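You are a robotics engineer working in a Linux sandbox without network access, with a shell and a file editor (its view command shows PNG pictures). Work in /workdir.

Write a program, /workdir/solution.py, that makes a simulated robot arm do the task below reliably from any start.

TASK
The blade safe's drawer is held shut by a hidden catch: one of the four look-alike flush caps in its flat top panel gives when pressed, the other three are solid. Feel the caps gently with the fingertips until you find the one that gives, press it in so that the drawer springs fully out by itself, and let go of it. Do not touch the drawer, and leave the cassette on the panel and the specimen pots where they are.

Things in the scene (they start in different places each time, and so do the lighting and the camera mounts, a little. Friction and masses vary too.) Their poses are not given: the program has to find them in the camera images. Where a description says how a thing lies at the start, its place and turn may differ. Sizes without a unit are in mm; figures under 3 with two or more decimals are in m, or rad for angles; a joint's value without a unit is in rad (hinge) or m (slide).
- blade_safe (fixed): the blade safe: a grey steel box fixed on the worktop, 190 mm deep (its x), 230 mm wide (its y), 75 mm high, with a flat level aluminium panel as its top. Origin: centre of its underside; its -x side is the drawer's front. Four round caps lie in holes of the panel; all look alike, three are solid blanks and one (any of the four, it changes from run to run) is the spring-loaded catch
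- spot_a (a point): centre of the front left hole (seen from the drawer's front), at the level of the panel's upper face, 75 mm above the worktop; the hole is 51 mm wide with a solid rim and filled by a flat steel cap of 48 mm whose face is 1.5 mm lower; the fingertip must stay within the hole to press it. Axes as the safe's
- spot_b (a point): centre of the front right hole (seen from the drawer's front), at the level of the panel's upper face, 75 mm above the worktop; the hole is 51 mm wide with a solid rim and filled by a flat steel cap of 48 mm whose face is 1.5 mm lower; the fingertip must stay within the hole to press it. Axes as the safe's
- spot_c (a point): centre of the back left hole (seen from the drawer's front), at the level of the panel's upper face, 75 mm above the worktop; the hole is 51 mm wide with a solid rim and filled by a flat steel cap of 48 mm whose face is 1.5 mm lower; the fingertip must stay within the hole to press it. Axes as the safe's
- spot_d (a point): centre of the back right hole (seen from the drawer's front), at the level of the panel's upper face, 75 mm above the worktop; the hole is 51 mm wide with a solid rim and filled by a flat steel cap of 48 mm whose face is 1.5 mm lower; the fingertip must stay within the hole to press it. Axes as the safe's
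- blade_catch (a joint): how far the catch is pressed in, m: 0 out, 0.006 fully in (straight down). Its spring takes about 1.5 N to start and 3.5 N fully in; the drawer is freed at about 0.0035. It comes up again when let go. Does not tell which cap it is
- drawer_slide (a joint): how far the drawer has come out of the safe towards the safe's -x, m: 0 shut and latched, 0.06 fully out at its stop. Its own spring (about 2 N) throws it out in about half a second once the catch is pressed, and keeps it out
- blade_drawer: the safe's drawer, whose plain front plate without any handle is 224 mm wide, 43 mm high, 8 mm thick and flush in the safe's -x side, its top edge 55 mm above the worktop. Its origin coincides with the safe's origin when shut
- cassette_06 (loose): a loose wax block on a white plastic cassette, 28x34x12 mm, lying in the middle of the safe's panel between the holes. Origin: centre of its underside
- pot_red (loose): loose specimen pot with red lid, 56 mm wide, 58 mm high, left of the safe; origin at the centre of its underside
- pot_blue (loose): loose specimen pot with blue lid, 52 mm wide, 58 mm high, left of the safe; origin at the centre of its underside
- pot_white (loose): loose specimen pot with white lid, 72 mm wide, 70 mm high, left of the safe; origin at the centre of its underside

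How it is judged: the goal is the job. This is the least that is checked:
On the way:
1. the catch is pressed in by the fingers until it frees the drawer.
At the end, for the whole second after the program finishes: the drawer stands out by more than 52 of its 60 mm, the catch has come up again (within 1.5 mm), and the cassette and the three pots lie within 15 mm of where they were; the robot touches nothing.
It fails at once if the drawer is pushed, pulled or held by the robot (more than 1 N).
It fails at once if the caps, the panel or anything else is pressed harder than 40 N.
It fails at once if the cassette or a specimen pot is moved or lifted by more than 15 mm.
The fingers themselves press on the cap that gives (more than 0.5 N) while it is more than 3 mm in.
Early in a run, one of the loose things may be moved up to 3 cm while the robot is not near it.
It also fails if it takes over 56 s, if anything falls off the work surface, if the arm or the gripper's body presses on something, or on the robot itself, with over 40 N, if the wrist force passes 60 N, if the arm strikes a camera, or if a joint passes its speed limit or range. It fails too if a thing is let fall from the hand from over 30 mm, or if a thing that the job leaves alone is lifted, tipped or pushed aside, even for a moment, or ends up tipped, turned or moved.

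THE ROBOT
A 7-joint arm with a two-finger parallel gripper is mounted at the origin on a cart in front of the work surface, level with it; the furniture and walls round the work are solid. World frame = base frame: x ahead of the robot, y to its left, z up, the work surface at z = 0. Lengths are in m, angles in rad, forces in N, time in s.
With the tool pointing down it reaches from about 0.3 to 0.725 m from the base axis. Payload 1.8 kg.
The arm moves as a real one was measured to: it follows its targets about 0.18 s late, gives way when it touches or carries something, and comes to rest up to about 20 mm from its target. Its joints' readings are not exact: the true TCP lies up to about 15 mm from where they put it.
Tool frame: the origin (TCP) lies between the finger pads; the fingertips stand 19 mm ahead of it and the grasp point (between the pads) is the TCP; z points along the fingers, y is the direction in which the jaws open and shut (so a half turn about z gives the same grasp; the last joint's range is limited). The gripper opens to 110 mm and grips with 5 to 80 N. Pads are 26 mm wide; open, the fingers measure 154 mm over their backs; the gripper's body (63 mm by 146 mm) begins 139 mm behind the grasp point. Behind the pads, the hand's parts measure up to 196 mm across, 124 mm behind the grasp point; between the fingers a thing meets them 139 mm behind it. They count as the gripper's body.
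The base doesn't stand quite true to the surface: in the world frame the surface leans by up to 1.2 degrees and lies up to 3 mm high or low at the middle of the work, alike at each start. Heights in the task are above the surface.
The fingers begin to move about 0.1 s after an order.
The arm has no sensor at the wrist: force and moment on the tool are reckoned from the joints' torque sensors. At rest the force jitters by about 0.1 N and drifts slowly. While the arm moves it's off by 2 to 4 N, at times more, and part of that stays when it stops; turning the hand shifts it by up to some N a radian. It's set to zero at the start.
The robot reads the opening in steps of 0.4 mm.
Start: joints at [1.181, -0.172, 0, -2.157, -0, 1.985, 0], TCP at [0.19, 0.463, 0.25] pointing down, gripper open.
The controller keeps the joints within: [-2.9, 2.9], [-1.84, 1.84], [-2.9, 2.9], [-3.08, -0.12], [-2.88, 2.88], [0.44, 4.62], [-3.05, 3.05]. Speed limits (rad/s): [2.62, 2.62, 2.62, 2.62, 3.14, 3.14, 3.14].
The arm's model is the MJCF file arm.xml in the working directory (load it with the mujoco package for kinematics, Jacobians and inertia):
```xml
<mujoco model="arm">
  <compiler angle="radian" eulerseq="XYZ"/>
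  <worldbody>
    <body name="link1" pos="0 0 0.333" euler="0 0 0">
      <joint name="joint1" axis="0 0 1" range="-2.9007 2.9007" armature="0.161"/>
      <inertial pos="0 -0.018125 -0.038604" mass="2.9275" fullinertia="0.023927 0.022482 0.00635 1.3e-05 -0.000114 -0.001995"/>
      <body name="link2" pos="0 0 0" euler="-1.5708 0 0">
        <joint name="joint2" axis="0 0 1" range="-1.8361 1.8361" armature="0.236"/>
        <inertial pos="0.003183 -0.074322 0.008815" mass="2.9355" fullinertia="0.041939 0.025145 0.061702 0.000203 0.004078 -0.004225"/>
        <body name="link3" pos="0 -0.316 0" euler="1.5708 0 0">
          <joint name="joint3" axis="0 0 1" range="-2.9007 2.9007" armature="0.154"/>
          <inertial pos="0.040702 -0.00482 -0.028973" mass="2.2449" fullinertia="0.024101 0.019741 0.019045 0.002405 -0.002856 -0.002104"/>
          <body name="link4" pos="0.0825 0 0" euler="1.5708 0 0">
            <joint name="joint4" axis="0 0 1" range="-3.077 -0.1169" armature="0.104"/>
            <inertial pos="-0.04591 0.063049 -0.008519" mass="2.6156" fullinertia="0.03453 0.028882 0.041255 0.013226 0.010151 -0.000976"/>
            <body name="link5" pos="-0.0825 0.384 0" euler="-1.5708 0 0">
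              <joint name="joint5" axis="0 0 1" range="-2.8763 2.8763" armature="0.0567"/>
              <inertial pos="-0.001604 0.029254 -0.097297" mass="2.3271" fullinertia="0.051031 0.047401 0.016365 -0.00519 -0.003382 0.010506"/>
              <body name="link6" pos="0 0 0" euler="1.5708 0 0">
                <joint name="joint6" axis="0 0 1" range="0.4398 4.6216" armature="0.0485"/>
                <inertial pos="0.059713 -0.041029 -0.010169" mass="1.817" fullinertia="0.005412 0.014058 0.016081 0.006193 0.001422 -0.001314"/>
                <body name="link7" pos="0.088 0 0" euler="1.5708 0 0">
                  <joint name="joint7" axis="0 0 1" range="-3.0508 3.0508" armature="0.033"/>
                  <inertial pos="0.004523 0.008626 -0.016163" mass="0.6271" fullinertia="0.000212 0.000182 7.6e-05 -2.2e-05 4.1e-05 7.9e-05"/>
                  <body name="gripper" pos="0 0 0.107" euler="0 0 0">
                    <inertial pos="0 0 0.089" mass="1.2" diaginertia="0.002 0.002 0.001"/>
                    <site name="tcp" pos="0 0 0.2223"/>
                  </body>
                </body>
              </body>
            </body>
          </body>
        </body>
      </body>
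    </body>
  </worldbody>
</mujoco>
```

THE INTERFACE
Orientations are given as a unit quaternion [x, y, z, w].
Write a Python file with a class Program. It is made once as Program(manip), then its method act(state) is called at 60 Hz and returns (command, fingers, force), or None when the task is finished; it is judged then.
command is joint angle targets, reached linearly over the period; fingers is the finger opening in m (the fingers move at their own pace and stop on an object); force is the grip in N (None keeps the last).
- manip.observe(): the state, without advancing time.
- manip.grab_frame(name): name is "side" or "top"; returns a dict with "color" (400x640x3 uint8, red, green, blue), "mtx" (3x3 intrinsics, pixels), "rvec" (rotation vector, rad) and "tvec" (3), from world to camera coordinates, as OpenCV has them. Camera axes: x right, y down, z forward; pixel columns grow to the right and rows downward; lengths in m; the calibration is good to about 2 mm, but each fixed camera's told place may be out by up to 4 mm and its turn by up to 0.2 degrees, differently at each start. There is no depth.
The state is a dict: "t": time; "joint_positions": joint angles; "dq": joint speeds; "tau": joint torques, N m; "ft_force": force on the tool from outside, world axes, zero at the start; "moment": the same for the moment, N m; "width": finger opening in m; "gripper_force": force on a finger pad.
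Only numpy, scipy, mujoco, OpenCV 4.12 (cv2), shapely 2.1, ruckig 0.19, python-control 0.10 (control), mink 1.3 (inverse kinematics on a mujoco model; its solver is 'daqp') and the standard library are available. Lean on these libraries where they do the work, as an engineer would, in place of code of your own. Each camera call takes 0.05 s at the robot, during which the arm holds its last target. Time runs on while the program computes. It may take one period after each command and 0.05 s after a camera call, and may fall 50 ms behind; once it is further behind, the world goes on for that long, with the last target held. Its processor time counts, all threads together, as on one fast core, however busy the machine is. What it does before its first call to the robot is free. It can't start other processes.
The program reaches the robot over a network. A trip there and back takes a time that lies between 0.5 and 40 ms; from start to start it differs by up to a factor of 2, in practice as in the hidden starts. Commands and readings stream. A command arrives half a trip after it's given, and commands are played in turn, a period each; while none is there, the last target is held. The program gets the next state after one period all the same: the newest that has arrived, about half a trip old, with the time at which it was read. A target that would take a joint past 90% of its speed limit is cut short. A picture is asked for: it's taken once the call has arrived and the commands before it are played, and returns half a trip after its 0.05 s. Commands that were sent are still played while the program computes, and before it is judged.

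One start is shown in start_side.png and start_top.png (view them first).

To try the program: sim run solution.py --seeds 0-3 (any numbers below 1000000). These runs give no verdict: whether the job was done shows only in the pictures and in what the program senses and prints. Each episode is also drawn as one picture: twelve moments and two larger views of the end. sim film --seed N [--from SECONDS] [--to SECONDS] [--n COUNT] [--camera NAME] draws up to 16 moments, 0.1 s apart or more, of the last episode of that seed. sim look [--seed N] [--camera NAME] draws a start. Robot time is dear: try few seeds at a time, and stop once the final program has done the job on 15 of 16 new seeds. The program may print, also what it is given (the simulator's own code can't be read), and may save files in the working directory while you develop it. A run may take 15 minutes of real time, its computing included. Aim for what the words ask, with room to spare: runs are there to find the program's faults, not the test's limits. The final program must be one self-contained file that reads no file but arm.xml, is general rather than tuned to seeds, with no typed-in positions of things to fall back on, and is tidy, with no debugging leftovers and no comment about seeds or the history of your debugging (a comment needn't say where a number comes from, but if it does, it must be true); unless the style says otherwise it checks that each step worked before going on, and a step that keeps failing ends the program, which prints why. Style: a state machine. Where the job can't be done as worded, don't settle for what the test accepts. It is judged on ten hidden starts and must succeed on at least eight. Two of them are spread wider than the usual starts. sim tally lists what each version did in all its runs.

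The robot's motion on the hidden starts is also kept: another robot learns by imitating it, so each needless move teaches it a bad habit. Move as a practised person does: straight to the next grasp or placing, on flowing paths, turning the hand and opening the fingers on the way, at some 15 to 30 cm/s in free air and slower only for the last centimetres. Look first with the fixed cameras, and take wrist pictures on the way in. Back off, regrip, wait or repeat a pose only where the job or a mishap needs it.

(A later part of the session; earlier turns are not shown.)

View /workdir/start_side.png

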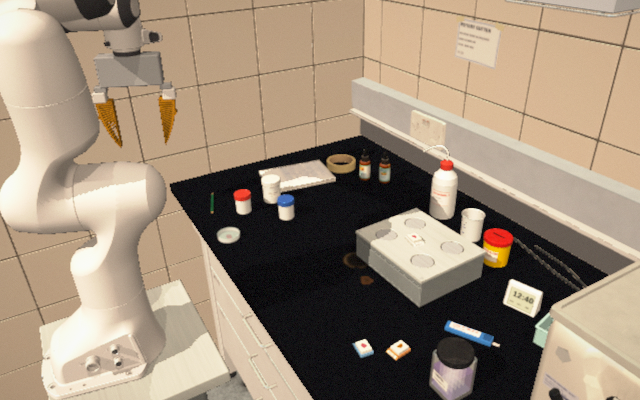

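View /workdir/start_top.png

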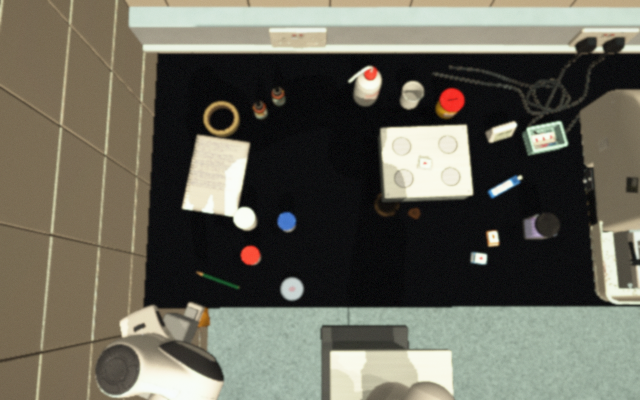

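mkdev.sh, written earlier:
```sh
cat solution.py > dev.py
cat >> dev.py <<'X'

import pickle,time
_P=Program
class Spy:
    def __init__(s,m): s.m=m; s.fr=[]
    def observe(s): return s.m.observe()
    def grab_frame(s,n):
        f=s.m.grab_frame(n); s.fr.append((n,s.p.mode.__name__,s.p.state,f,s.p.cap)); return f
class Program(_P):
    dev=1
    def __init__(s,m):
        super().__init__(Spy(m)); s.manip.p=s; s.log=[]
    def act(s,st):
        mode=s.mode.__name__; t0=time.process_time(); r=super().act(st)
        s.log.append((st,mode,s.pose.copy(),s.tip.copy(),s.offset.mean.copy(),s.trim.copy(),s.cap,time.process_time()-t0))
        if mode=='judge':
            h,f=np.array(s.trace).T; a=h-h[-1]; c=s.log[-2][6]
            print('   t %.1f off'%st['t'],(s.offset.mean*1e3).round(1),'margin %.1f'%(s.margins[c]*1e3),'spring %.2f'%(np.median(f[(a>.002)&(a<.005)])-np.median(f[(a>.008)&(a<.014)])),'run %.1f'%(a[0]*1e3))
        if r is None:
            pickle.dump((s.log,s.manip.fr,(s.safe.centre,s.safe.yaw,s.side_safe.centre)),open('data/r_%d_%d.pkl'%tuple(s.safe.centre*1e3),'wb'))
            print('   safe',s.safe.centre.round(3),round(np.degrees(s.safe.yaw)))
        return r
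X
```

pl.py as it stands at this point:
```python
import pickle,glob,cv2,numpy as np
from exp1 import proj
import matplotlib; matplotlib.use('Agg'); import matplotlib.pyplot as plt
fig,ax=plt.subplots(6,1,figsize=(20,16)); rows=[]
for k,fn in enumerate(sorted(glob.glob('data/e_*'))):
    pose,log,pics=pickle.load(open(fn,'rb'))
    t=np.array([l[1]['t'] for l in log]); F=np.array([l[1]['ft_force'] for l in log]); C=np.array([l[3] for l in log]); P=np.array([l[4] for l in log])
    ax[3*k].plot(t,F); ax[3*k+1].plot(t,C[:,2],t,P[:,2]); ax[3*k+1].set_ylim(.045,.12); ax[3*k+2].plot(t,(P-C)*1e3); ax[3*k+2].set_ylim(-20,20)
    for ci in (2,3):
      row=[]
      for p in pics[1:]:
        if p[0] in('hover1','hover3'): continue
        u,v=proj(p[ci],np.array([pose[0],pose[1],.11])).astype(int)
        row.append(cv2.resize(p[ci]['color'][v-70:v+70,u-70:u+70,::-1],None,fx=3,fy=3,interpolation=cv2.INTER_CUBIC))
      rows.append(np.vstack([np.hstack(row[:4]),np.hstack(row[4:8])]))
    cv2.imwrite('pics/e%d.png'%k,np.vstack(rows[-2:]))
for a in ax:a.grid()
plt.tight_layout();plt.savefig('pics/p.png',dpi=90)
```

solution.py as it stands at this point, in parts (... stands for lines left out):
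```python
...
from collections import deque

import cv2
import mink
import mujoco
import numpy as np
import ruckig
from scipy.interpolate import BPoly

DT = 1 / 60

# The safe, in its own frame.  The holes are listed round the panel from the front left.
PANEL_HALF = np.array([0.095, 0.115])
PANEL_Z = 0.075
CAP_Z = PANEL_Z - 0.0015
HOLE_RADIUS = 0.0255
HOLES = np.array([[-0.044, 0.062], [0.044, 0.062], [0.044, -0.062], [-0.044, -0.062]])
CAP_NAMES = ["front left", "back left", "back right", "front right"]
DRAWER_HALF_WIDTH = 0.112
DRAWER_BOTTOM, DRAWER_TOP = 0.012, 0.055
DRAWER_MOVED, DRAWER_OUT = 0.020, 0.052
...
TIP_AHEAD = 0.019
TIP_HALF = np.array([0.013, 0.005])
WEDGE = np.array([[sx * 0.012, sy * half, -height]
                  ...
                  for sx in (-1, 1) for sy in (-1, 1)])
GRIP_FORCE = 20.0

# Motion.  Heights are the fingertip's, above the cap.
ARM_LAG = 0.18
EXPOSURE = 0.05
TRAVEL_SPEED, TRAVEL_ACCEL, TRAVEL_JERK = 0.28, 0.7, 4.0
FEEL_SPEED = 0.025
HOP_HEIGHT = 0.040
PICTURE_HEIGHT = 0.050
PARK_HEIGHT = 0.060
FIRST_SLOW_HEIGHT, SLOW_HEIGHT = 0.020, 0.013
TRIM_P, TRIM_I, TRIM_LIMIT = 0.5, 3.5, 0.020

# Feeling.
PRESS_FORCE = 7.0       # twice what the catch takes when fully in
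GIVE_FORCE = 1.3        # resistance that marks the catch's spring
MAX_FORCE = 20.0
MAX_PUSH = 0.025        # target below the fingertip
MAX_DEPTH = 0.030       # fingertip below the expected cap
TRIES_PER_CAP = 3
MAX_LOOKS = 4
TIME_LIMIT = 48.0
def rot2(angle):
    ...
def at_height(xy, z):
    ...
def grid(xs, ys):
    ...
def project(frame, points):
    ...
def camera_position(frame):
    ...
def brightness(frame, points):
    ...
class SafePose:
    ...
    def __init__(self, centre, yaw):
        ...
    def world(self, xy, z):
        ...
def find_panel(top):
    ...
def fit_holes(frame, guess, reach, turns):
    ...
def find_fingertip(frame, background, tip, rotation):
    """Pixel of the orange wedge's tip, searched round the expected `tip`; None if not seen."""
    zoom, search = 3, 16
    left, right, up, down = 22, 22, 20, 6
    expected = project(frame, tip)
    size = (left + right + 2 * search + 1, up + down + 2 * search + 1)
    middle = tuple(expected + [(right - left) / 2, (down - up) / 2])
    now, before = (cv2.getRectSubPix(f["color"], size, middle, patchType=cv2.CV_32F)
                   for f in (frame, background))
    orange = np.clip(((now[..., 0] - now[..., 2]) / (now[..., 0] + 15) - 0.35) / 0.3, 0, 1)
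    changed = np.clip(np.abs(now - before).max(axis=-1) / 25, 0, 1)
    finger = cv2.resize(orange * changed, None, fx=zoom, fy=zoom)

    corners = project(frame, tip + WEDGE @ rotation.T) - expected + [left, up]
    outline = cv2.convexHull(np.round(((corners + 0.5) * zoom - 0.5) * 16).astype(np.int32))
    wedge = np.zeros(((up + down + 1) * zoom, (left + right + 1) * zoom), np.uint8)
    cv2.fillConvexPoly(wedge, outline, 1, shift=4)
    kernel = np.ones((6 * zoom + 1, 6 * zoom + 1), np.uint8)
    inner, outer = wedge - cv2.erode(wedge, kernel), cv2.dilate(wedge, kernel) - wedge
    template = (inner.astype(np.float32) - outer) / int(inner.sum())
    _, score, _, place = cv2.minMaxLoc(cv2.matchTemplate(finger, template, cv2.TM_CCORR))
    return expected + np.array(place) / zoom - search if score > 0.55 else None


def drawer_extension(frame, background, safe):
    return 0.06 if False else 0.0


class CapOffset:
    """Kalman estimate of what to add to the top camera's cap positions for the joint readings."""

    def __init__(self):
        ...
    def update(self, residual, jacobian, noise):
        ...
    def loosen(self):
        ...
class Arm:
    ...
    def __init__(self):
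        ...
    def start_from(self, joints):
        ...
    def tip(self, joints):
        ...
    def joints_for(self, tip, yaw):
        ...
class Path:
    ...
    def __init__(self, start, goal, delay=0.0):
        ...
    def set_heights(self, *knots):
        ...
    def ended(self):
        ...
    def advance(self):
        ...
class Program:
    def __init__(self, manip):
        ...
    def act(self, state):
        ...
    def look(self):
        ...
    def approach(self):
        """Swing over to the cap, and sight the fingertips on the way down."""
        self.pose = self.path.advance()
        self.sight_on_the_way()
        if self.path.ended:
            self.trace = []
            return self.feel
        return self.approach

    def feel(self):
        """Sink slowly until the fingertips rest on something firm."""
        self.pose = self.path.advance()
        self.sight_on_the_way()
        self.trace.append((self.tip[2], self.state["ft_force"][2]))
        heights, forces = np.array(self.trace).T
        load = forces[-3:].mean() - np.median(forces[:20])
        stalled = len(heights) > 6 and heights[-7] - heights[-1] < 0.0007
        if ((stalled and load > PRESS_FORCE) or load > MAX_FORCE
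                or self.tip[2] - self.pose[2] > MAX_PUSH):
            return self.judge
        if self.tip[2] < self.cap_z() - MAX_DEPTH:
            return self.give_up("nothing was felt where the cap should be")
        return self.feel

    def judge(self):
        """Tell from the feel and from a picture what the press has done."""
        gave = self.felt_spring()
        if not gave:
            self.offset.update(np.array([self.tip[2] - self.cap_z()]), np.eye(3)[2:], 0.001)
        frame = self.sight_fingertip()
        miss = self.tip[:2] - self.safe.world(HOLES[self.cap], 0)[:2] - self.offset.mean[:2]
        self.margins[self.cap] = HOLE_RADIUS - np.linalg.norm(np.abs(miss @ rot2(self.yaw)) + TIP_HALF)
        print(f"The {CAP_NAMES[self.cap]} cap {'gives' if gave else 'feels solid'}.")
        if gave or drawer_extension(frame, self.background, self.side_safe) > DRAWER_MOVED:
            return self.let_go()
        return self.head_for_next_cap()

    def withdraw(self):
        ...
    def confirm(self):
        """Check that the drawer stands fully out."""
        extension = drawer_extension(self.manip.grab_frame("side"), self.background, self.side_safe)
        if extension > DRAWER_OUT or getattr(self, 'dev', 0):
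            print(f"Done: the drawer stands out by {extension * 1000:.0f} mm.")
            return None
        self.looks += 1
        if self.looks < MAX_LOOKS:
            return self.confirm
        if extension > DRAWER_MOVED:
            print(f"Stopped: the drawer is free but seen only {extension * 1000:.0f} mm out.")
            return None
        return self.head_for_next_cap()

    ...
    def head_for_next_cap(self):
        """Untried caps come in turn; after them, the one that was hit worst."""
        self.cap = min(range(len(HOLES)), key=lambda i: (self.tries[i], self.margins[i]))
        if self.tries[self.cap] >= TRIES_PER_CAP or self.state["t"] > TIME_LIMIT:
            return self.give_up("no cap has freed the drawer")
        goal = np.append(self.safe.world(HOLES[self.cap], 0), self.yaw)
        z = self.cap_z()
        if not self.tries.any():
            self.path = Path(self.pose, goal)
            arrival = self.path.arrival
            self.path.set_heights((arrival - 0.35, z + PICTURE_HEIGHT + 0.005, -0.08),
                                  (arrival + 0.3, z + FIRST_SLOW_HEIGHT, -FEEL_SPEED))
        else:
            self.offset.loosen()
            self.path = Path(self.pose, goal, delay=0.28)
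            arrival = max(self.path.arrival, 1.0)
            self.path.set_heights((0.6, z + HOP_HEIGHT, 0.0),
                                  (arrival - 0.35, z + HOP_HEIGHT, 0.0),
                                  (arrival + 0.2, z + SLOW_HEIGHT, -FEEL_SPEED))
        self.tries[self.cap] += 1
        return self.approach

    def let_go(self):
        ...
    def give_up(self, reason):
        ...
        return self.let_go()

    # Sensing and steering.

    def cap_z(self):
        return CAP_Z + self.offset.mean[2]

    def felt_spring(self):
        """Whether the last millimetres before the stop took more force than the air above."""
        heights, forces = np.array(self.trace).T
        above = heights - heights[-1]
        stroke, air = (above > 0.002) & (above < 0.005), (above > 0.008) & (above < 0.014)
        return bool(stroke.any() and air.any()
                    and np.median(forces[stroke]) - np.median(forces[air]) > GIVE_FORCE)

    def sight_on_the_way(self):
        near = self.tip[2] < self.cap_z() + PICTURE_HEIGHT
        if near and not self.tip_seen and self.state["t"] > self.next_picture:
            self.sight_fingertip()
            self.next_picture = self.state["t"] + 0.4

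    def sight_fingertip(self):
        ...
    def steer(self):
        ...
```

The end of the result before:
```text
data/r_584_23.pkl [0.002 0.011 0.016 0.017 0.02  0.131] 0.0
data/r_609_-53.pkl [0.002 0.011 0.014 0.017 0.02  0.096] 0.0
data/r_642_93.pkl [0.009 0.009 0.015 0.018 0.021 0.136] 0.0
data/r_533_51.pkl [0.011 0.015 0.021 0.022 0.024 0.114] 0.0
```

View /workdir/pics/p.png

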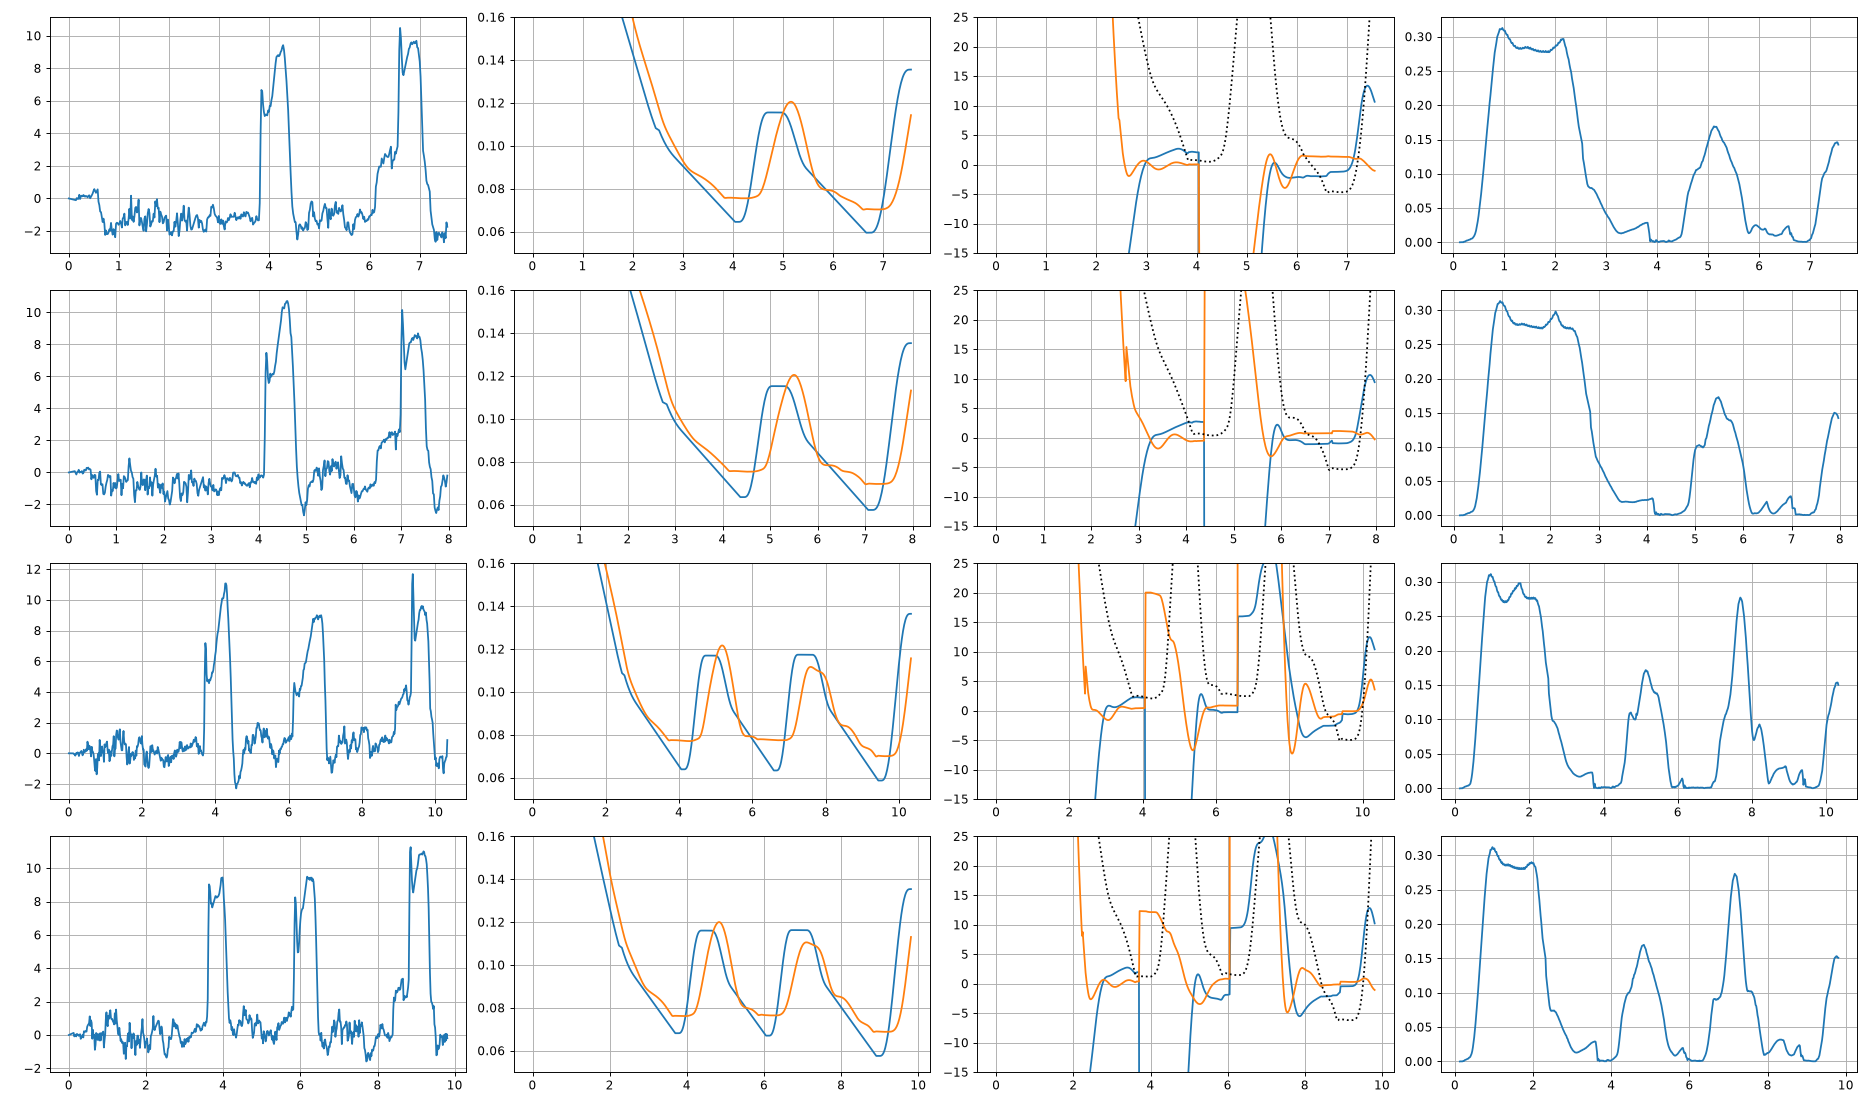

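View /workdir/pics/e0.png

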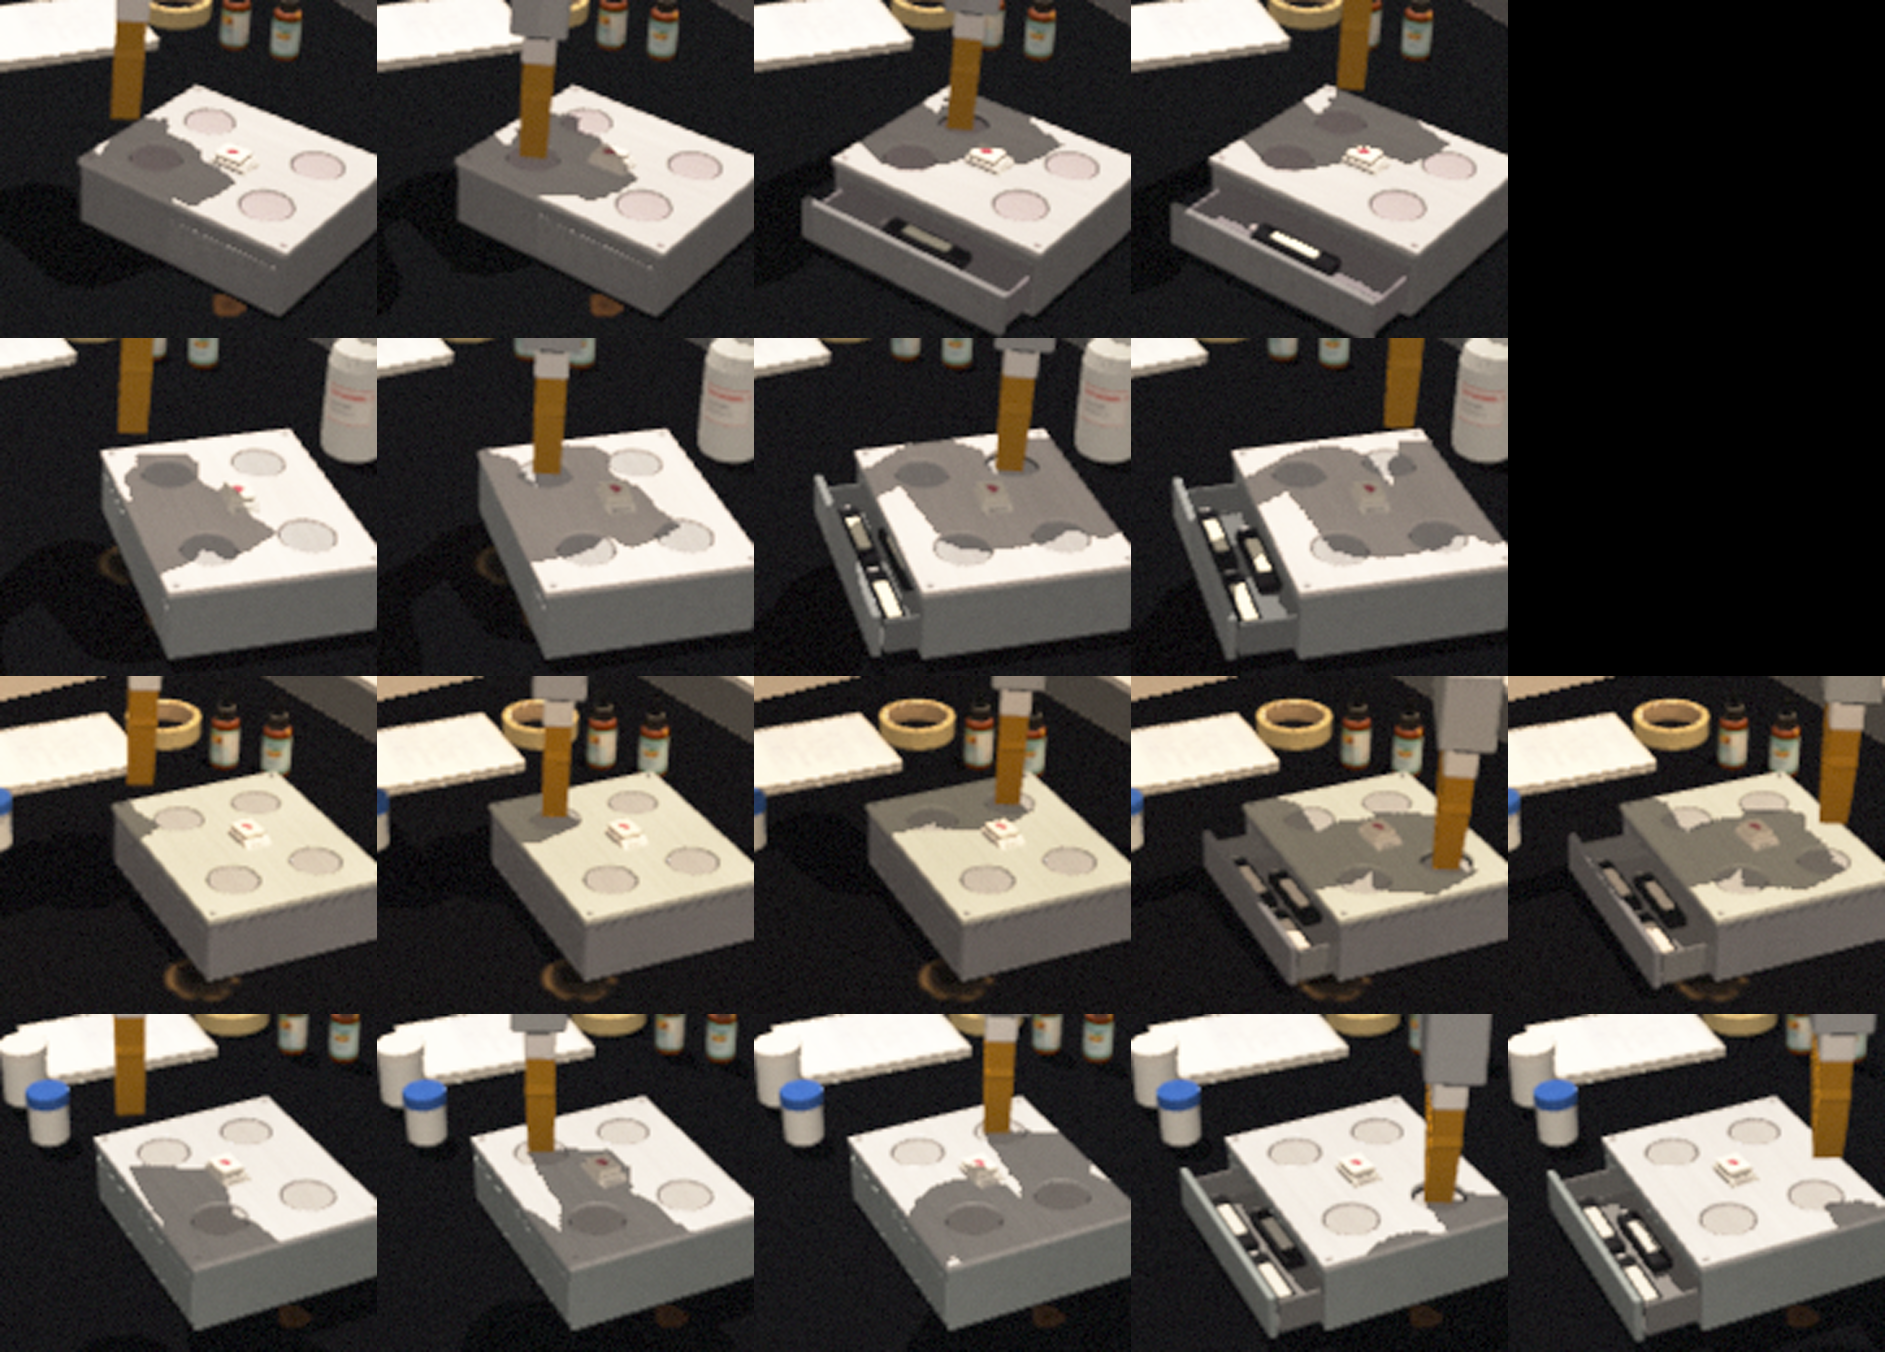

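```bash
cd /workdir; python - <<'E'
s=open('solution.py').read()
s=s.replace('''def drawer_extension(frame, background, safe):
    return 0.06 if False else 0.0
''','''def drawer_extension(frame, safe):
    """How far the drawer is out, from the outermost straight edge before the safe's front."""
    camera = (camera_position(frame)[:2] - safe.centre) @ rot2(safe.yaw)
    travels = np.arange(-0.015, 0.080, 0.001)
    xs = -PANEL_HALF[0] - travels
    lines = grid(xs, np.linspace(-0.9, 0.9, 60) * DRAWER_HALF_WIDTH)
    # The front plate's outline is its lower edge if the camera sees its face, else its upper.
    edges = safe.world(lines, DRAWER_TOP)
    edges[xs > camera[0], :, 2] = DRAWER_BOTTOM
    view = cv2.GaussianBlur(brightness(frame, edges), (5, 5), 0)
    steps = np.abs(np.median(view[:-6] - view[6:], axis=1))
    peaks = find_peaks(steps, height=8, prominence=4)[0]
    return travels[peaks[-1] + 3] if len(peaks) else 0.0
''')
s=s.replace("from scipy.interpolate import BPoly\n","from scipy.interpolate import BPoly\nfrom scipy.signal import find_peaks\n")
s=s.replace("self.background, self.side_safe)","self.side_safe)").replace(" or getattr(self, 'dev', 0)","")
s=s.replace("FEEL_SPEED = 0.025","FEEL_SPEED = 0.02").replace("HOP_HEIGHT = 0.040","HOP_HEIGHT = 0.038").replace("0.020, 0.013\n","0.018, 0.014\n").replace("GIVE_FORCE = 1.3","GIVE_FORCE = 1.7")
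s=s.replace('''            self.path.set_heights((0.6, z + HOP_HEIGHT, 0.0),
                                  (arrival - 0.35, z + HOP_HEIGHT, 0.0),
                                  (arrival + 0.2, z + SLOW_HEIGHT, -FEEL_SPEED))''','''            self.path.set_heights((0.65, z + HOP_HEIGHT, 0.0),
                                  (arrival + 0.3, z + SLOW_HEIGHT, -FEEL_SPEED))''')
open('solution.py','w').write(s)
E
cat > t2.py <<'E'
import pickle,glob,os
from solution import *
import matplotlib; matplotlib.use('Agg'); import matplotlib.pyplot as plt
fs=sorted(glob.glob('data/r_*'),key=os.path.getmtime)
fig,ax=plt.subplots(3,4,figsize=(20,11))
for k,fn in enumerate(fs):
    log,fr,(c,yaw,cs)=pickle.load(open(fn,'rb')); safe=SafePose(cs,yaw)
    print(fn,[(m[:3],round(drawer_extension(f,safe)*1e3)) for n,m,st,f,cap in fr[1:]])
    if k<len(fs)-12: continue
    for n,m,st,frame,cap in fr[1:]:
        camera = (camera_position(frame)[:2] - safe.centre) @ rot2(safe.yaw)
        travels = np.arange(-0.015, 0.080, 0.001); xs = -PANEL_HALF[0] - travels
        edges = safe.world(grid(xs, np.linspace(-0.9, 0.9, 60) * DRAWER_HALF_WIDTH), DRAWER_TOP); edges[xs > camera[0], :, 2] = DRAWER_BOTTOM
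        ax.ravel()[k%12].plot(travels*1e3,np.median(brightness(frame,edges),axis=1))
plt.tight_layout();plt.savefig('pics/p.png',dpi=80)
E
python t2.py; sh mkdev.sh; sim run dev.py --seeds 4-11; python t2.py
```

View /workdir/pics/p.png

```text
data/r_584_23.pkl [('loo', 2), ('app', 2), ('jud', 2), ('jud', 55), ('con', 66)]
data/r_609_-53.pkl [('loo', -1), ('app', -1), ('jud', -1), ('jud', 39), ('con', 57)]
data/r_642_93.pkl [('loo', 18), ('app', 1), ('jud', 1), ('jud', 1), ('jud', 44), ('con', 72)]
data/r_533_51.pkl [('loo', 2), ('app', 2), ('jud', 2), ('jud', 2), ('jud', 49), ('con', 59)]
seed 4: ran (15.3 s)
  peaks (forces smoothed over 0.04 s; joint_speed as a share of its limit): {'wrist_N': 10.2, 'joint_speed': 0.23}
  printed:
    The front left cap feels solid.
       t 4.3 off [  8.3 -12.2   2.6] margin 5.9 spring 0.07 run 17.9
    The back left cap feels solid.
       t 7.2 off [  8.7 -12.5   2.7] margin 9.8 spring 0.95 run 12.1
    The back right cap feels solid.
       t 10.1 off [  7.4 -13.3   1.4] margin 10.9 spring 0.36 run 14.1
    The front right cap gives.
       t 13.1 off [  6.9 -13.    1.4] margin 11.2 spring 3.66 run 20.4
    Done: the drawer stands out by 58 mm.
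       safe [0.6 0. ] -36
seed 5: ran (12.46 s)
  peaks (forces smoothed over 0.04 s; joint_speed as a share of its limit): {'wrist_N': 10.48, 'joint_speed': 0.21}
  printed:
    The front left cap feels solid.
       t 4.3 off [  8.1 -10.3   1.6] margin 7.7 spring -0.17 run 19.8
    The back left cap feels solid.
       t 7.0 off [  7.1 -10.7   1.9] margin 10.3 spring 0.19 run 12.0
    The back right cap gives.
       t 10.2 off [  6.3 -10.7   1.5] margin 10.3 spring 2.91 run 24.6
    Done: the drawer stands out by 58 mm.
       safe [ 0.539 -0.03 ] 0
seed 6: ran (7.0 s)
  peaks (forces smoothed over 0.04 s; joint_speed as a share of its limit): {'wrist_N': 9.04, 'joint_speed': 0.23}
  printed:
    The front left cap gives.
       t 4.8 off [ 5.  -6.1  0.7] margin 8.5 spring 3.04 run 24.7
    Done: the drawer stands out by 58 mm.
       safe [ 0.637 -0.018] 1
seed 7: ran (6.93 s)
  peaks (forces smoothed over 0.04 s; joint_speed as a share of its limit): {'wrist_N': 8.56, 'joint_speed': 0.17}
  printed:
    The front left cap gives.
       t 4.7 off [0. 0. 0.] margin 10.6 spring 3.24 run 21.9
    Done: the drawer stands out by 58 mm.
       safe [0.548 0.009] -14
seed 8: ran (9.06 s)
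  peaks (forces smoothed over 0.04 s; joint_speed as a share of its limit): {'wrist_N': 11.43, 'joint_speed': 0.2}
  printed:
    The front left cap feels solid.
       t 3.8 off [ 7.  -7.4  2.5] margin 7.7 spring 0.03 run 18.6
    The back left cap gives.
       t 6.8 off [ 6.5 -7.1  2.5] margin 11.0 spring 2.80 run 18.7
    Done: the drawer stands out by 56 mm.
       safe [0.473 0.086] 10
seed 9: ran (13.01 s)
  peaks (forces smoothed over 0.04 s; joint_speed as a share of its limit): {'wrist_N': 9.91, 'joint_speed': 0.24}
  printed:
    The front left cap feels solid.
       t 4.5 off [0.  0.  3.1] margin 10.2 spring -0.59 run 13.9
    The back left cap feels solid.
       t 7.5 off [ -0.1 -13.2   3.5] margin 8.8 spring 0.47 run 10.6
    The back right cap gives.
       t 10.8 off [ -0.8 -13.2   3. ] margin 10.9 spring 2.27 run 18.9
    Done: the drawer stands out by 57 mm.
       safe [0.644 0.06 ] -2
seed 10: ran (9.82 s)
  peaks (forces smoothed over 0.04 s; joint_speed as a share of its limit): {'wrist_N': 9.61, 'joint_speed': 0.21}
  printed:
    The front left cap feels solid.
       t 4.4 off [  4.  -14.1   1.6] margin 8.1 spring 0.17 run 16.0
    The back left cap gives.
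       t 7.4 off [  4.7 -14.1   2.1] margin 9.4 spring 2.91 run 18.2
    Stopped: the drawer is free but seen only 51 mm out.
       safe [ 0.531 -0.031] -18
seed 11: ran (17.98 s)
  peaks (forces smoothed over 0.04 s; joint_speed as a share of its limit): {'wrist_N': 10.34, 'joint_speed': 0.26}
  printed:
    The front left cap feels solid.
       t 4.0 off [0.  0.  3.3] margin 9.4 spring -0.63 run 14.4
    The back left cap feels solid.
       t 7.1 off [ 12.2 -10.4   4.3] margin -5.9 spring 0.26 run 9.8
    The back right cap feels solid.
       t 9.9 off [11.3 -9.4  2.9] margin 10.0 spring 0.32 run 14.1
    The front right cap feels solid.
       t 12.6 off [11.2 -8.3  2.3] margin 10.9 spring 0.55 run 16.1
    The back left cap gives.
       t 15.8 off [12.6 -8.6  2.9] margin 7.8 spring 2.61 run 15.4
    Done: the drawer stands out by 59 mm.
       safe [0.536 0.127] 0
seed 4 drawn, picture: /workdir/pics/film_27_4.png
seed 5 drawn, picture: /workdir/pics/film_27_5.png
seed 6 drawn, picture: /workdir/pics/film_27_6.png
seed 7 drawn, picture: /workdir/pics/film_27_7.png
seed 8 drawn, picture: /workdir/pics/film_27_8.png
seed 9 drawn, picture: /workdir/pics/film_27_9.png
seed 10 drawn, picture: /workdir/pics/film_27_10.png
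seed 11 drawn, picture: /workdir/pics/film_27_11.png
8 run
data/r_584_23.pkl [('loo', 2), ('app', 2), ('jud', 2), ('jud', 55), ('con', 66)]
data/r_609_-53.pkl [('loo', -1), ('app', -1), ('jud', -1), ('jud', 39), ('con', 57)]
data/r_642_93.pkl [('loo', 18), ('app', 1), ('jud', 1), ('jud', 1), ('jud', 44), ('con', 72)]
data/r_533_51.pkl [('loo', 2), ('app', 2), ('jud', 2), ('jud', 2), ('jud', 49), ('con', 59)]
data/r_636_-17.pkl [('loo', 2), ('app', 2), ('jud', 47), ('con', 58)]
data/r_548_8.pkl [('loo', -1), ('app', -1), ('app', -1), ('fee', -1), ('fee', -1), ('fee', -1), ('fee', 0), ('jud', 43), ('con', 58)]
data/r_538_-29.pkl [('loo', 1), ('app', 1), ('jud', 1), ('jud', 1), ('jud', 43), ('con', 58)]
data/r_600_0.pkl [('loo', 0), ('app', 0), ('jud', 1), ('jud', 0), ('jud', 0), ('jud', 46), ('con', 58)]
data/r_473_86.pkl [('loo', 1), ('app', 1), ('jud', 1), ('jud', 43), ('con', 56)]
data/r_531_-30.pkl [('loo', -1), ('app', -1), ('app', -1), ('jud', -1), ('jud', 41), ('con', 51), ('con', 51), ('con', 51), ('con', 51)]
data/r_643_60.pkl [('loo', 1), ('app', 1), ('app', 1), ('fee', 1), ('fee', 1), ('fee', 1), ('jud', 1), ('app', 1), ('app', 1), ('app', 2), ('jud', 1), ('jud', 39), ('con', 57)]
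data/r_536_126.pkl [('loo', 3), ('app', 3), ('app', 3), ('fee', 3), ('fee', 3), ('fee', 3), ('jud', 3), ('app', 3), ('app', 3), ('app', 3), ('app', 3), ('app', 3), ('fee', 3), ('fee', 3), ('fee', 3), ('jud', 3), ('jud', 3), ('jud', 3), ('jud', 42), ('con', 59)]
```

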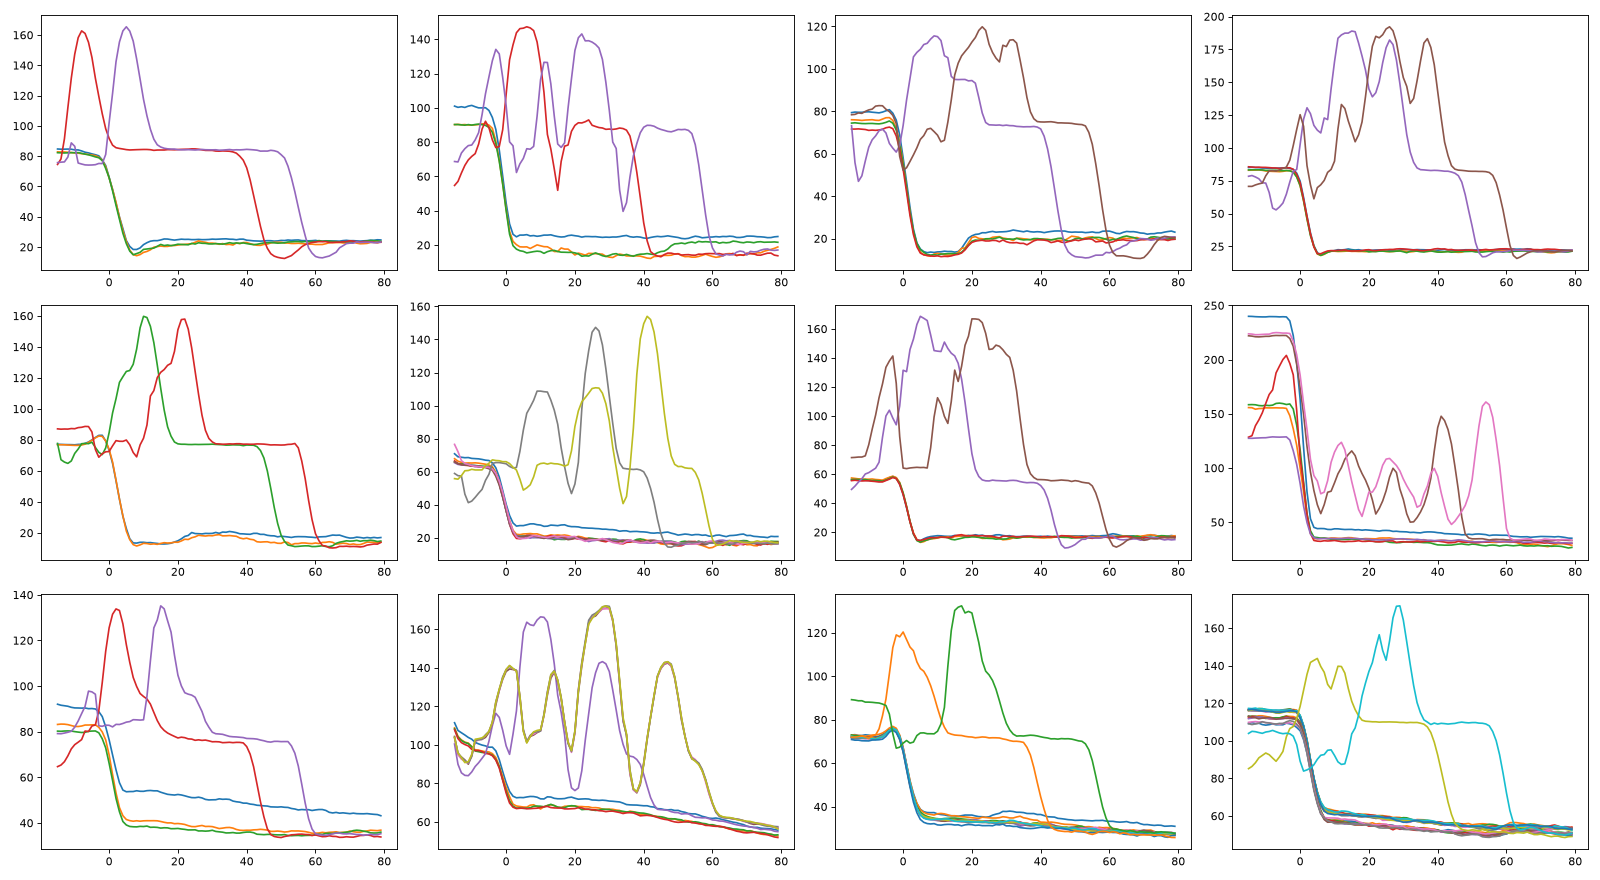

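```bash
cd /workdir; cat > t3.py <<'E'
import pickle
from solution import *
A=Arm(); rows=[]
for fn in ('r_548_8','r_643_60','r_536_126','r_531_-30'):
    log,fr,(c,yaw,cs)=pickle.load(open('data/%s.pkl'%fn,'rb')); row=[]
    for n,m,st,f,cap in fr[2:9]:
        p,R=A.tip(st['joint_positions']); u,v=project(f,p+np.r_[cs-c,0]).astype(int)
        im=f['color'][v-40:v+20,u-30:u+30]; print(fn,m,f['color'][v-15,u-4],f['color'][v-15,u-1])
        row.append(cv2.resize(im[...,::-1],None,fx=4,fy=4,interpolation=cv2.INTER_NEAREST))
    rows.append(np.hstack((row+[row[0]*0]*7)[:7]))
cv2.imwrite('pics/f.png',np.vstack(rows))
E
python t3.py
```

View /workdir/pics/f.png

```text
r_548_8 approach [104  77  38] [101  72  35]
r_548_8 approach [99 70 37] [99 72 37]
r_548_8 feel [100  73  39] [100  70  38]
r_548_8 feel [102  73  40] [99 73 37]
r_548_8 feel [101  71  38] [96 69 35]
r_548_8 feel [102  72  41] [101  74  40]
r_548_8 judge [101  73  40] [103  74  41]
r_643_60 approach [109  78  39] [108  76  35]
r_643_60 approach [112  78  43] [110  76  41]
r_643_60 feel [109  78  42] [112  76  42]
r_643_60 feel [112  79  42] [108  74  38]
r_643_60 feel [112  79  44] [110  76  39]
r_643_60 judge [110  78  43] [112  80  41]
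r_643_60 approach [109  77  40] [110  78  41]
r_536_126 approach [183 130  71] [189 139  81]
r_536_126 approach [185 132  75] [216 168 115]
r_536_126 feel [185 133  76] [211 170 128]
r_536_126 feel [184 132  73] [199 159 112]
r_536_126 feel [181 129  71] [179 140  96]
r_536_126 judge [187 136  76] [177 137  92]
r_536_126 approach [188 135  78] [162 121  75]
r_531_-30 approach [148 104  59] [149 104  57]
r_531_-30 approach [149 105  55] [149 102  55]
r_531_-30 judge [148 103  56] [146 103  50]
r_531_-30 judge [142  95  41] [146 101  51]
r_531_-30 confirm [142  95  43] [143  94  39]
r_531_-30 confirm [140  93  39] [142  98  41]
r_531_-30 confirm [142  92  36] [143  94  41]
```

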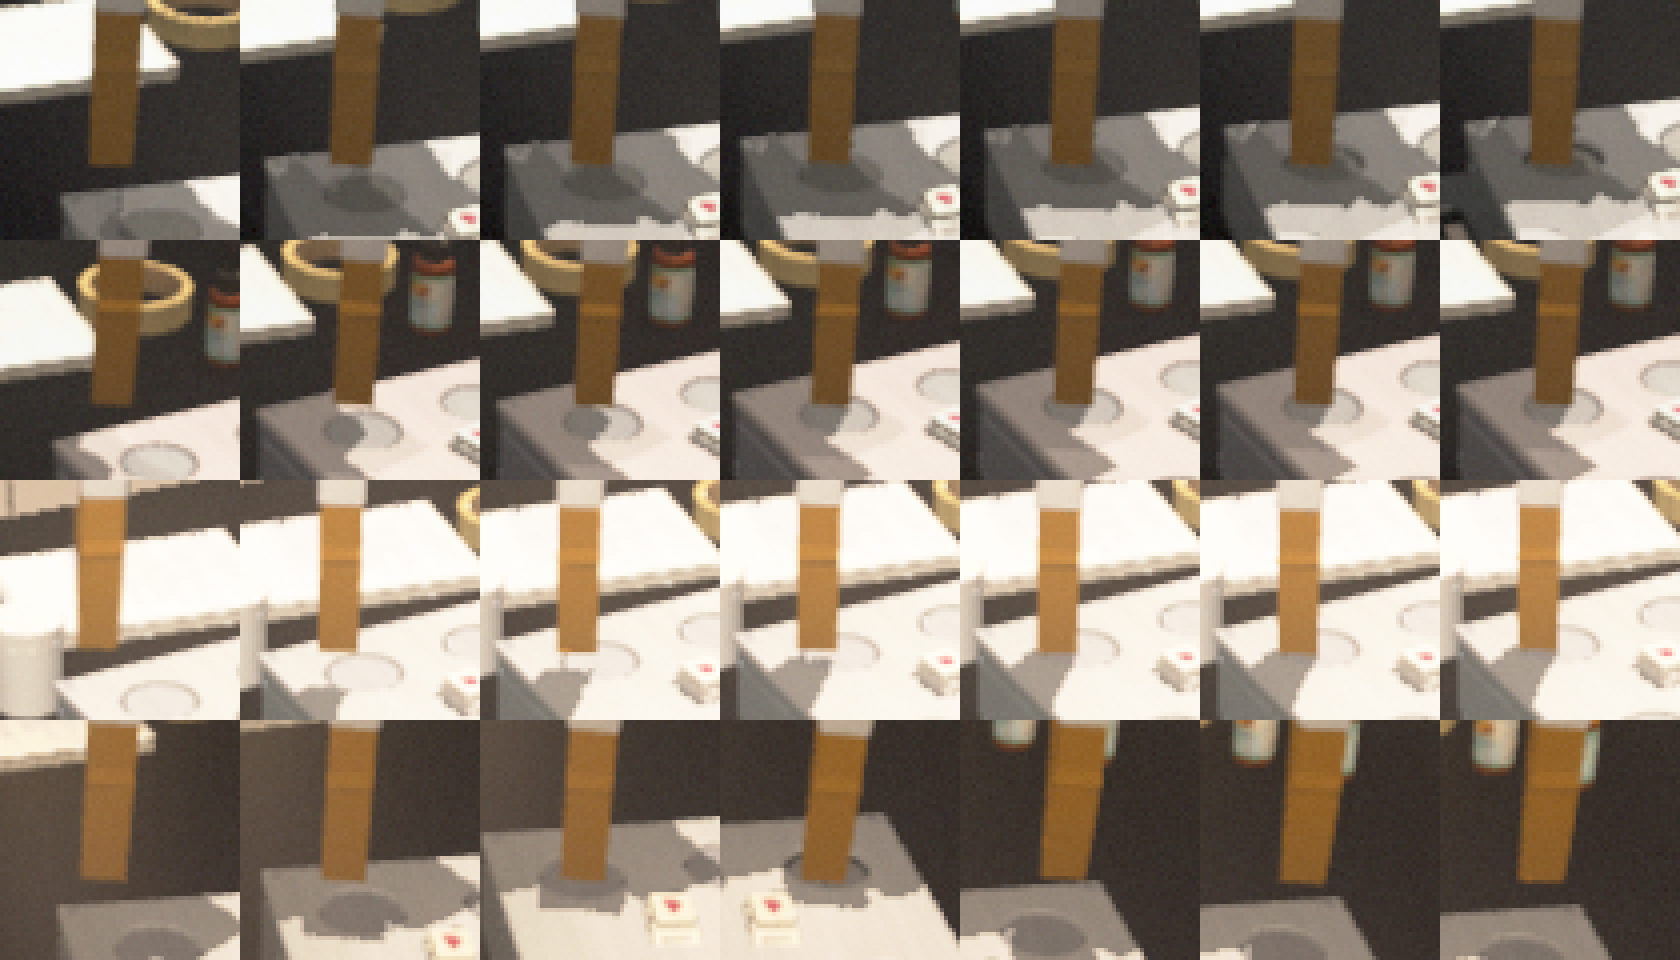

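```bash
cd /workdir; python - <<'E'
s=open('solution.py').read()
s=s.replace('''    orange = np.clip(((now[..., 0] - now[..., 2]) / (now[..., 0] + 15) - 0.35) / 0.3, 0, 1)
    changed = np.clip(np.abs(now - before).max(axis=-1) / 25, 0, 1)
    finger = cv2.resize(orange * changed, None, fx=zoom, fy=zoom)
''','''    changed = np.clip(np.abs(now - before).max(axis=-1) / 25, 0, 1)
    orange = changed * (now[..., 0] - now[..., 2]) / (now[..., 0] + 15)
    level = max(float(np.percentile(orange, 97)), 0.25)     # glare pales the fingers
    finger = cv2.resize(np.clip((orange / level - 0.3) / 0.5, 0, 1), None, fx=zoom, fy=zoom)
''')
s=s.replace("if score > 0.55 else","if score > 0.5 else")
s=s.replace('''    steps = np.abs(np.median(view[:-6] - view[6:], axis=1))
    peaks = find_peaks(steps, height=8, prominence=4)[0]
    return travels[peaks[-1] + 3] if len(peaks) else 0.0
''','''    steps = np.flatnonzero(np.median(view[:-6] - view[6:], axis=1) > 14)
    return travels[steps[-1] + 1] if len(steps) else 0.0
''').replace("from scipy.signal import find_peaks\n","").replace("from the outermost straight edge before the safe's front","from the last straight bright-to-dark edge before the safe")
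s=s.replace('''        self.sight_on_the_way()
        if self.path.ended:
            self.trace = []
            return self.feel
        return self.approach
''','''        if self.path.clock > RISE_TIME:
            self.sense_on_the_way()
        return self.feel if self.path.ended else self.approach
''')
s=s.replace('''        self.sight_on_the_way()
        self.trace.append((self.tip[2], self.state["ft_force"][2]))
        heights, forces = np.array(self.trace).T
        load = forces[-3:].mean() - np.median(forces[:20])
        stalled = len(heights) > 6 and heights[-7] - heights[-1] < 0.0007
''','''        self.sense_on_the_way()
        above, loads = self.descent()
        load, stalled = loads[-3:].mean(), above[-7] < 0.0007
''')
a=s.index('    def felt_spring'); b=s.index('        near = self.tip[2]')
s=s[:a]+'''    def descent(self):
        """The way down so far: heights above the present one, and forces above that in free air."""
        heights, forces = np.array(self.trace).T
        above = heights - heights[-1]
        in_air = forces[above >= min(0.008, above.max())]
        return above, forces - np.median(in_air[-20:])

    def felt_spring(self):
        """Whether the fingertips met resistance over the last millimetres before the stop."""
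        above, loads = self.descent()
        stroke = loads[(above > 0.002) & (above < 0.005)]
        return len(stroke) > 0 and np.median(stroke) > GIVE_FORCE

    def sense_on_the_way(self):
        self.trace.append((self.tip[2], self.state["ft_force"][2]))
'''+s[b:]
s=s.replace("        self.tries[self.cap] += 1\n","        self.tries[self.cap] += 1\n        self.trace = []\n")
s=s.replace("set_heights((0.65, z","set_heights((RISE_TIME, z").replace("HOP_HEIGHT = 0.038\n","RISE_TIME = 0.65\nHOP_HEIGHT = 0.038\n")
open('solution.py','w').write(s)
s=open('mkdev.sh').read()
s=s.replace("h,f=np.array(s.trace).T; a=h-h[-1]; c=s.log[-2][6]","c=s.log[-2][6]").replace("        mode=s.mode.__name__;","        mode=s.mode.__name__\n        if mode=='judge': a,f=s.descent()\n        ").replace("         t0=","        t0=")
s=s.replace("-np.median(f[(a>.008)&(a<.014)])","").replace(",'run %.1f'%(a[0]*1e3)","").replace("    dev=1\n","")
open('mkdev.sh','w').write(s)
E
cat > t4.py <<'E'
import pickle,glob,os,sys
src=open('solution.py').read().replace("return expected + np.array(place) / zoom - search if score > 0.5 else None","return np.array(place) / zoom - search,score,level"); exec(src)
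A=Arm()
def dot(f,S):
    sp=np.arange(-.06,.06,.001); uv=project(f,S.world(grid(sp,sp),.087)).astype('f4'); im=cv2.GaussianBlur(cv2.remap(f['color'],uv,None,1).astype('f4'),(0,0),2)
    r,g,b=np.moveaxis(im,2,0); red=(r-g-2*np.maximum(g-b,0))/(r+20); i,j=np.unravel_index(red.argmax(),red.shape); return int(i-60),int(j-60),round(float(red.max()),2)
for fn in sorted(glob.glob('data/r_*'),key=os.path.getmtime)[-int(sys.argv[1]):]:
    log,fr,(c,yaw,cs)=pickle.load(open(fn,'rb')); S=SafePose(cs,yaw); sc=[];sh=[]
    for n,m,st,f,cap in fr[2:]:
        if m=='confirm': continue
        p,R=A.tip(st['joint_positions']); d,s,l=find_fingertip(f,fr[1][3],p+np.r_[cs-c,0],R); sc.append(s); sh.append(d)
    P=np.array([l[3]-l[4] for l in log]); L=(P[:,:2]-c)@rot2(yaw); dh=np.linalg.norm(L[:,None]-HOLES,axis=2).min(1)
    print(fn,'score %.2f'%min(sc),'lvl %.2f'%l,'spread',np.ptp(sh,axis=0).round(1),'drawer',[round(drawer_extension(x[3],S)*1e3) for x in fr[1:] if x[1] in('look','judge','confirm')],'cass',dot(fr[1][3],S),dot(fr[2][3],S),dot(fr[-1][3],S),'clear %.0f'%((P[dh>.015,2].min()-.075)*1e3))
E
python t4.py 20
```

```text
data/r_584_23.pkl score 0.76 lvl 0.72 spread [0. 1.] drawer [4, 4, 45, 58] cass (-4, 2, 0.31) (-4, 2, 0.31) (-3, 3, 0.35) clear 32
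data/r_609_-53.pkl score 0.72 lvl 0.74 spread [1.3 1. ] drawer [1, 1, 41, 59] cass (5, 6, 0.29) (4, 5, 0.36) (5, 6, 0.34) clear 33
data/r_642_93.pkl score 0.77 lvl 0.78 spread [1.7 1. ] drawer [3, 3, 3, 46, 59] cass (4, 6, 0.1) (4, 6, 0.12) (4, 6, 0.18) clear 27
data/r_533_51.pkl score 0.73 lvl 0.76 spread [0.7 1.7] drawer [4, 3, 3, 51, 61] cass (-7, 3, 0.25) (-7, 2, 0.25) (-7, 2, 0.25) clear 25
data/r_636_-17.pkl score 0.73 lvl 0.77 spread [0.3 1.3] drawer [5, 50, 60] cass (-6, 7, 0.32) (-6, 7, 0.32) (-6, 7, 0.32) clear 32
data/r_548_8.pkl score 0.82 lvl 0.54 spread [0.  0.3] drawer [0, 45, 59] cass (3, 1, 0.29) (3, 1, 0.29) (3, 1, 0.3) clear 42
data/r_538_-29.pkl score 0.78 lvl 0.78 spread [0.3 1. ] drawer [2, 2, 2, 44, 59] cass (9, 0, 0.34) (9, 0, 0.33) (9, 0, 0.31) clear 22
data/r_600_0.pkl score 0.79 lvl 0.60 spread [0.7 1. ] drawer [4, 3, 3, 3, 48, 61] cass (5, 2, 0.34) (5, 2, 0.37) (5, 2, 0.33) clear 24
data/r_473_86.pkl score 0.75 lvl 0.61 spread [0. 0.] drawer [2, 2, 45, 58] cass (-2, 2, 0.15) (-2, 3, 0.13) (-1, 3, 0.17) clear 27
data/r_531_-30.pkl score 0.77 lvl 0.64 spread [0.7 0. ] drawer [0, 0, 41, 59, 59, 59, 59] cass (-4, 8, 0.25) (-4, 8, 0.26) (-4, 8, 0.27) clear 24
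data/r_643_60.pkl score 0.79 lvl 0.61 spread [1. 1.] drawer [3, 3, 3, 41, 58] cass (11, 8, 0.22) (11, 8, 0.2) (11, 8, 0.17) clear 22
data/r_536_126.pkl score 0.78 lvl 0.57 spread [1. 1.] drawer [5, 5, 5, 5, 5, 44, 61] cass (1, 2, 0.2) (1, 2, 0.16) (1, 2, 0.18) clear -1
```

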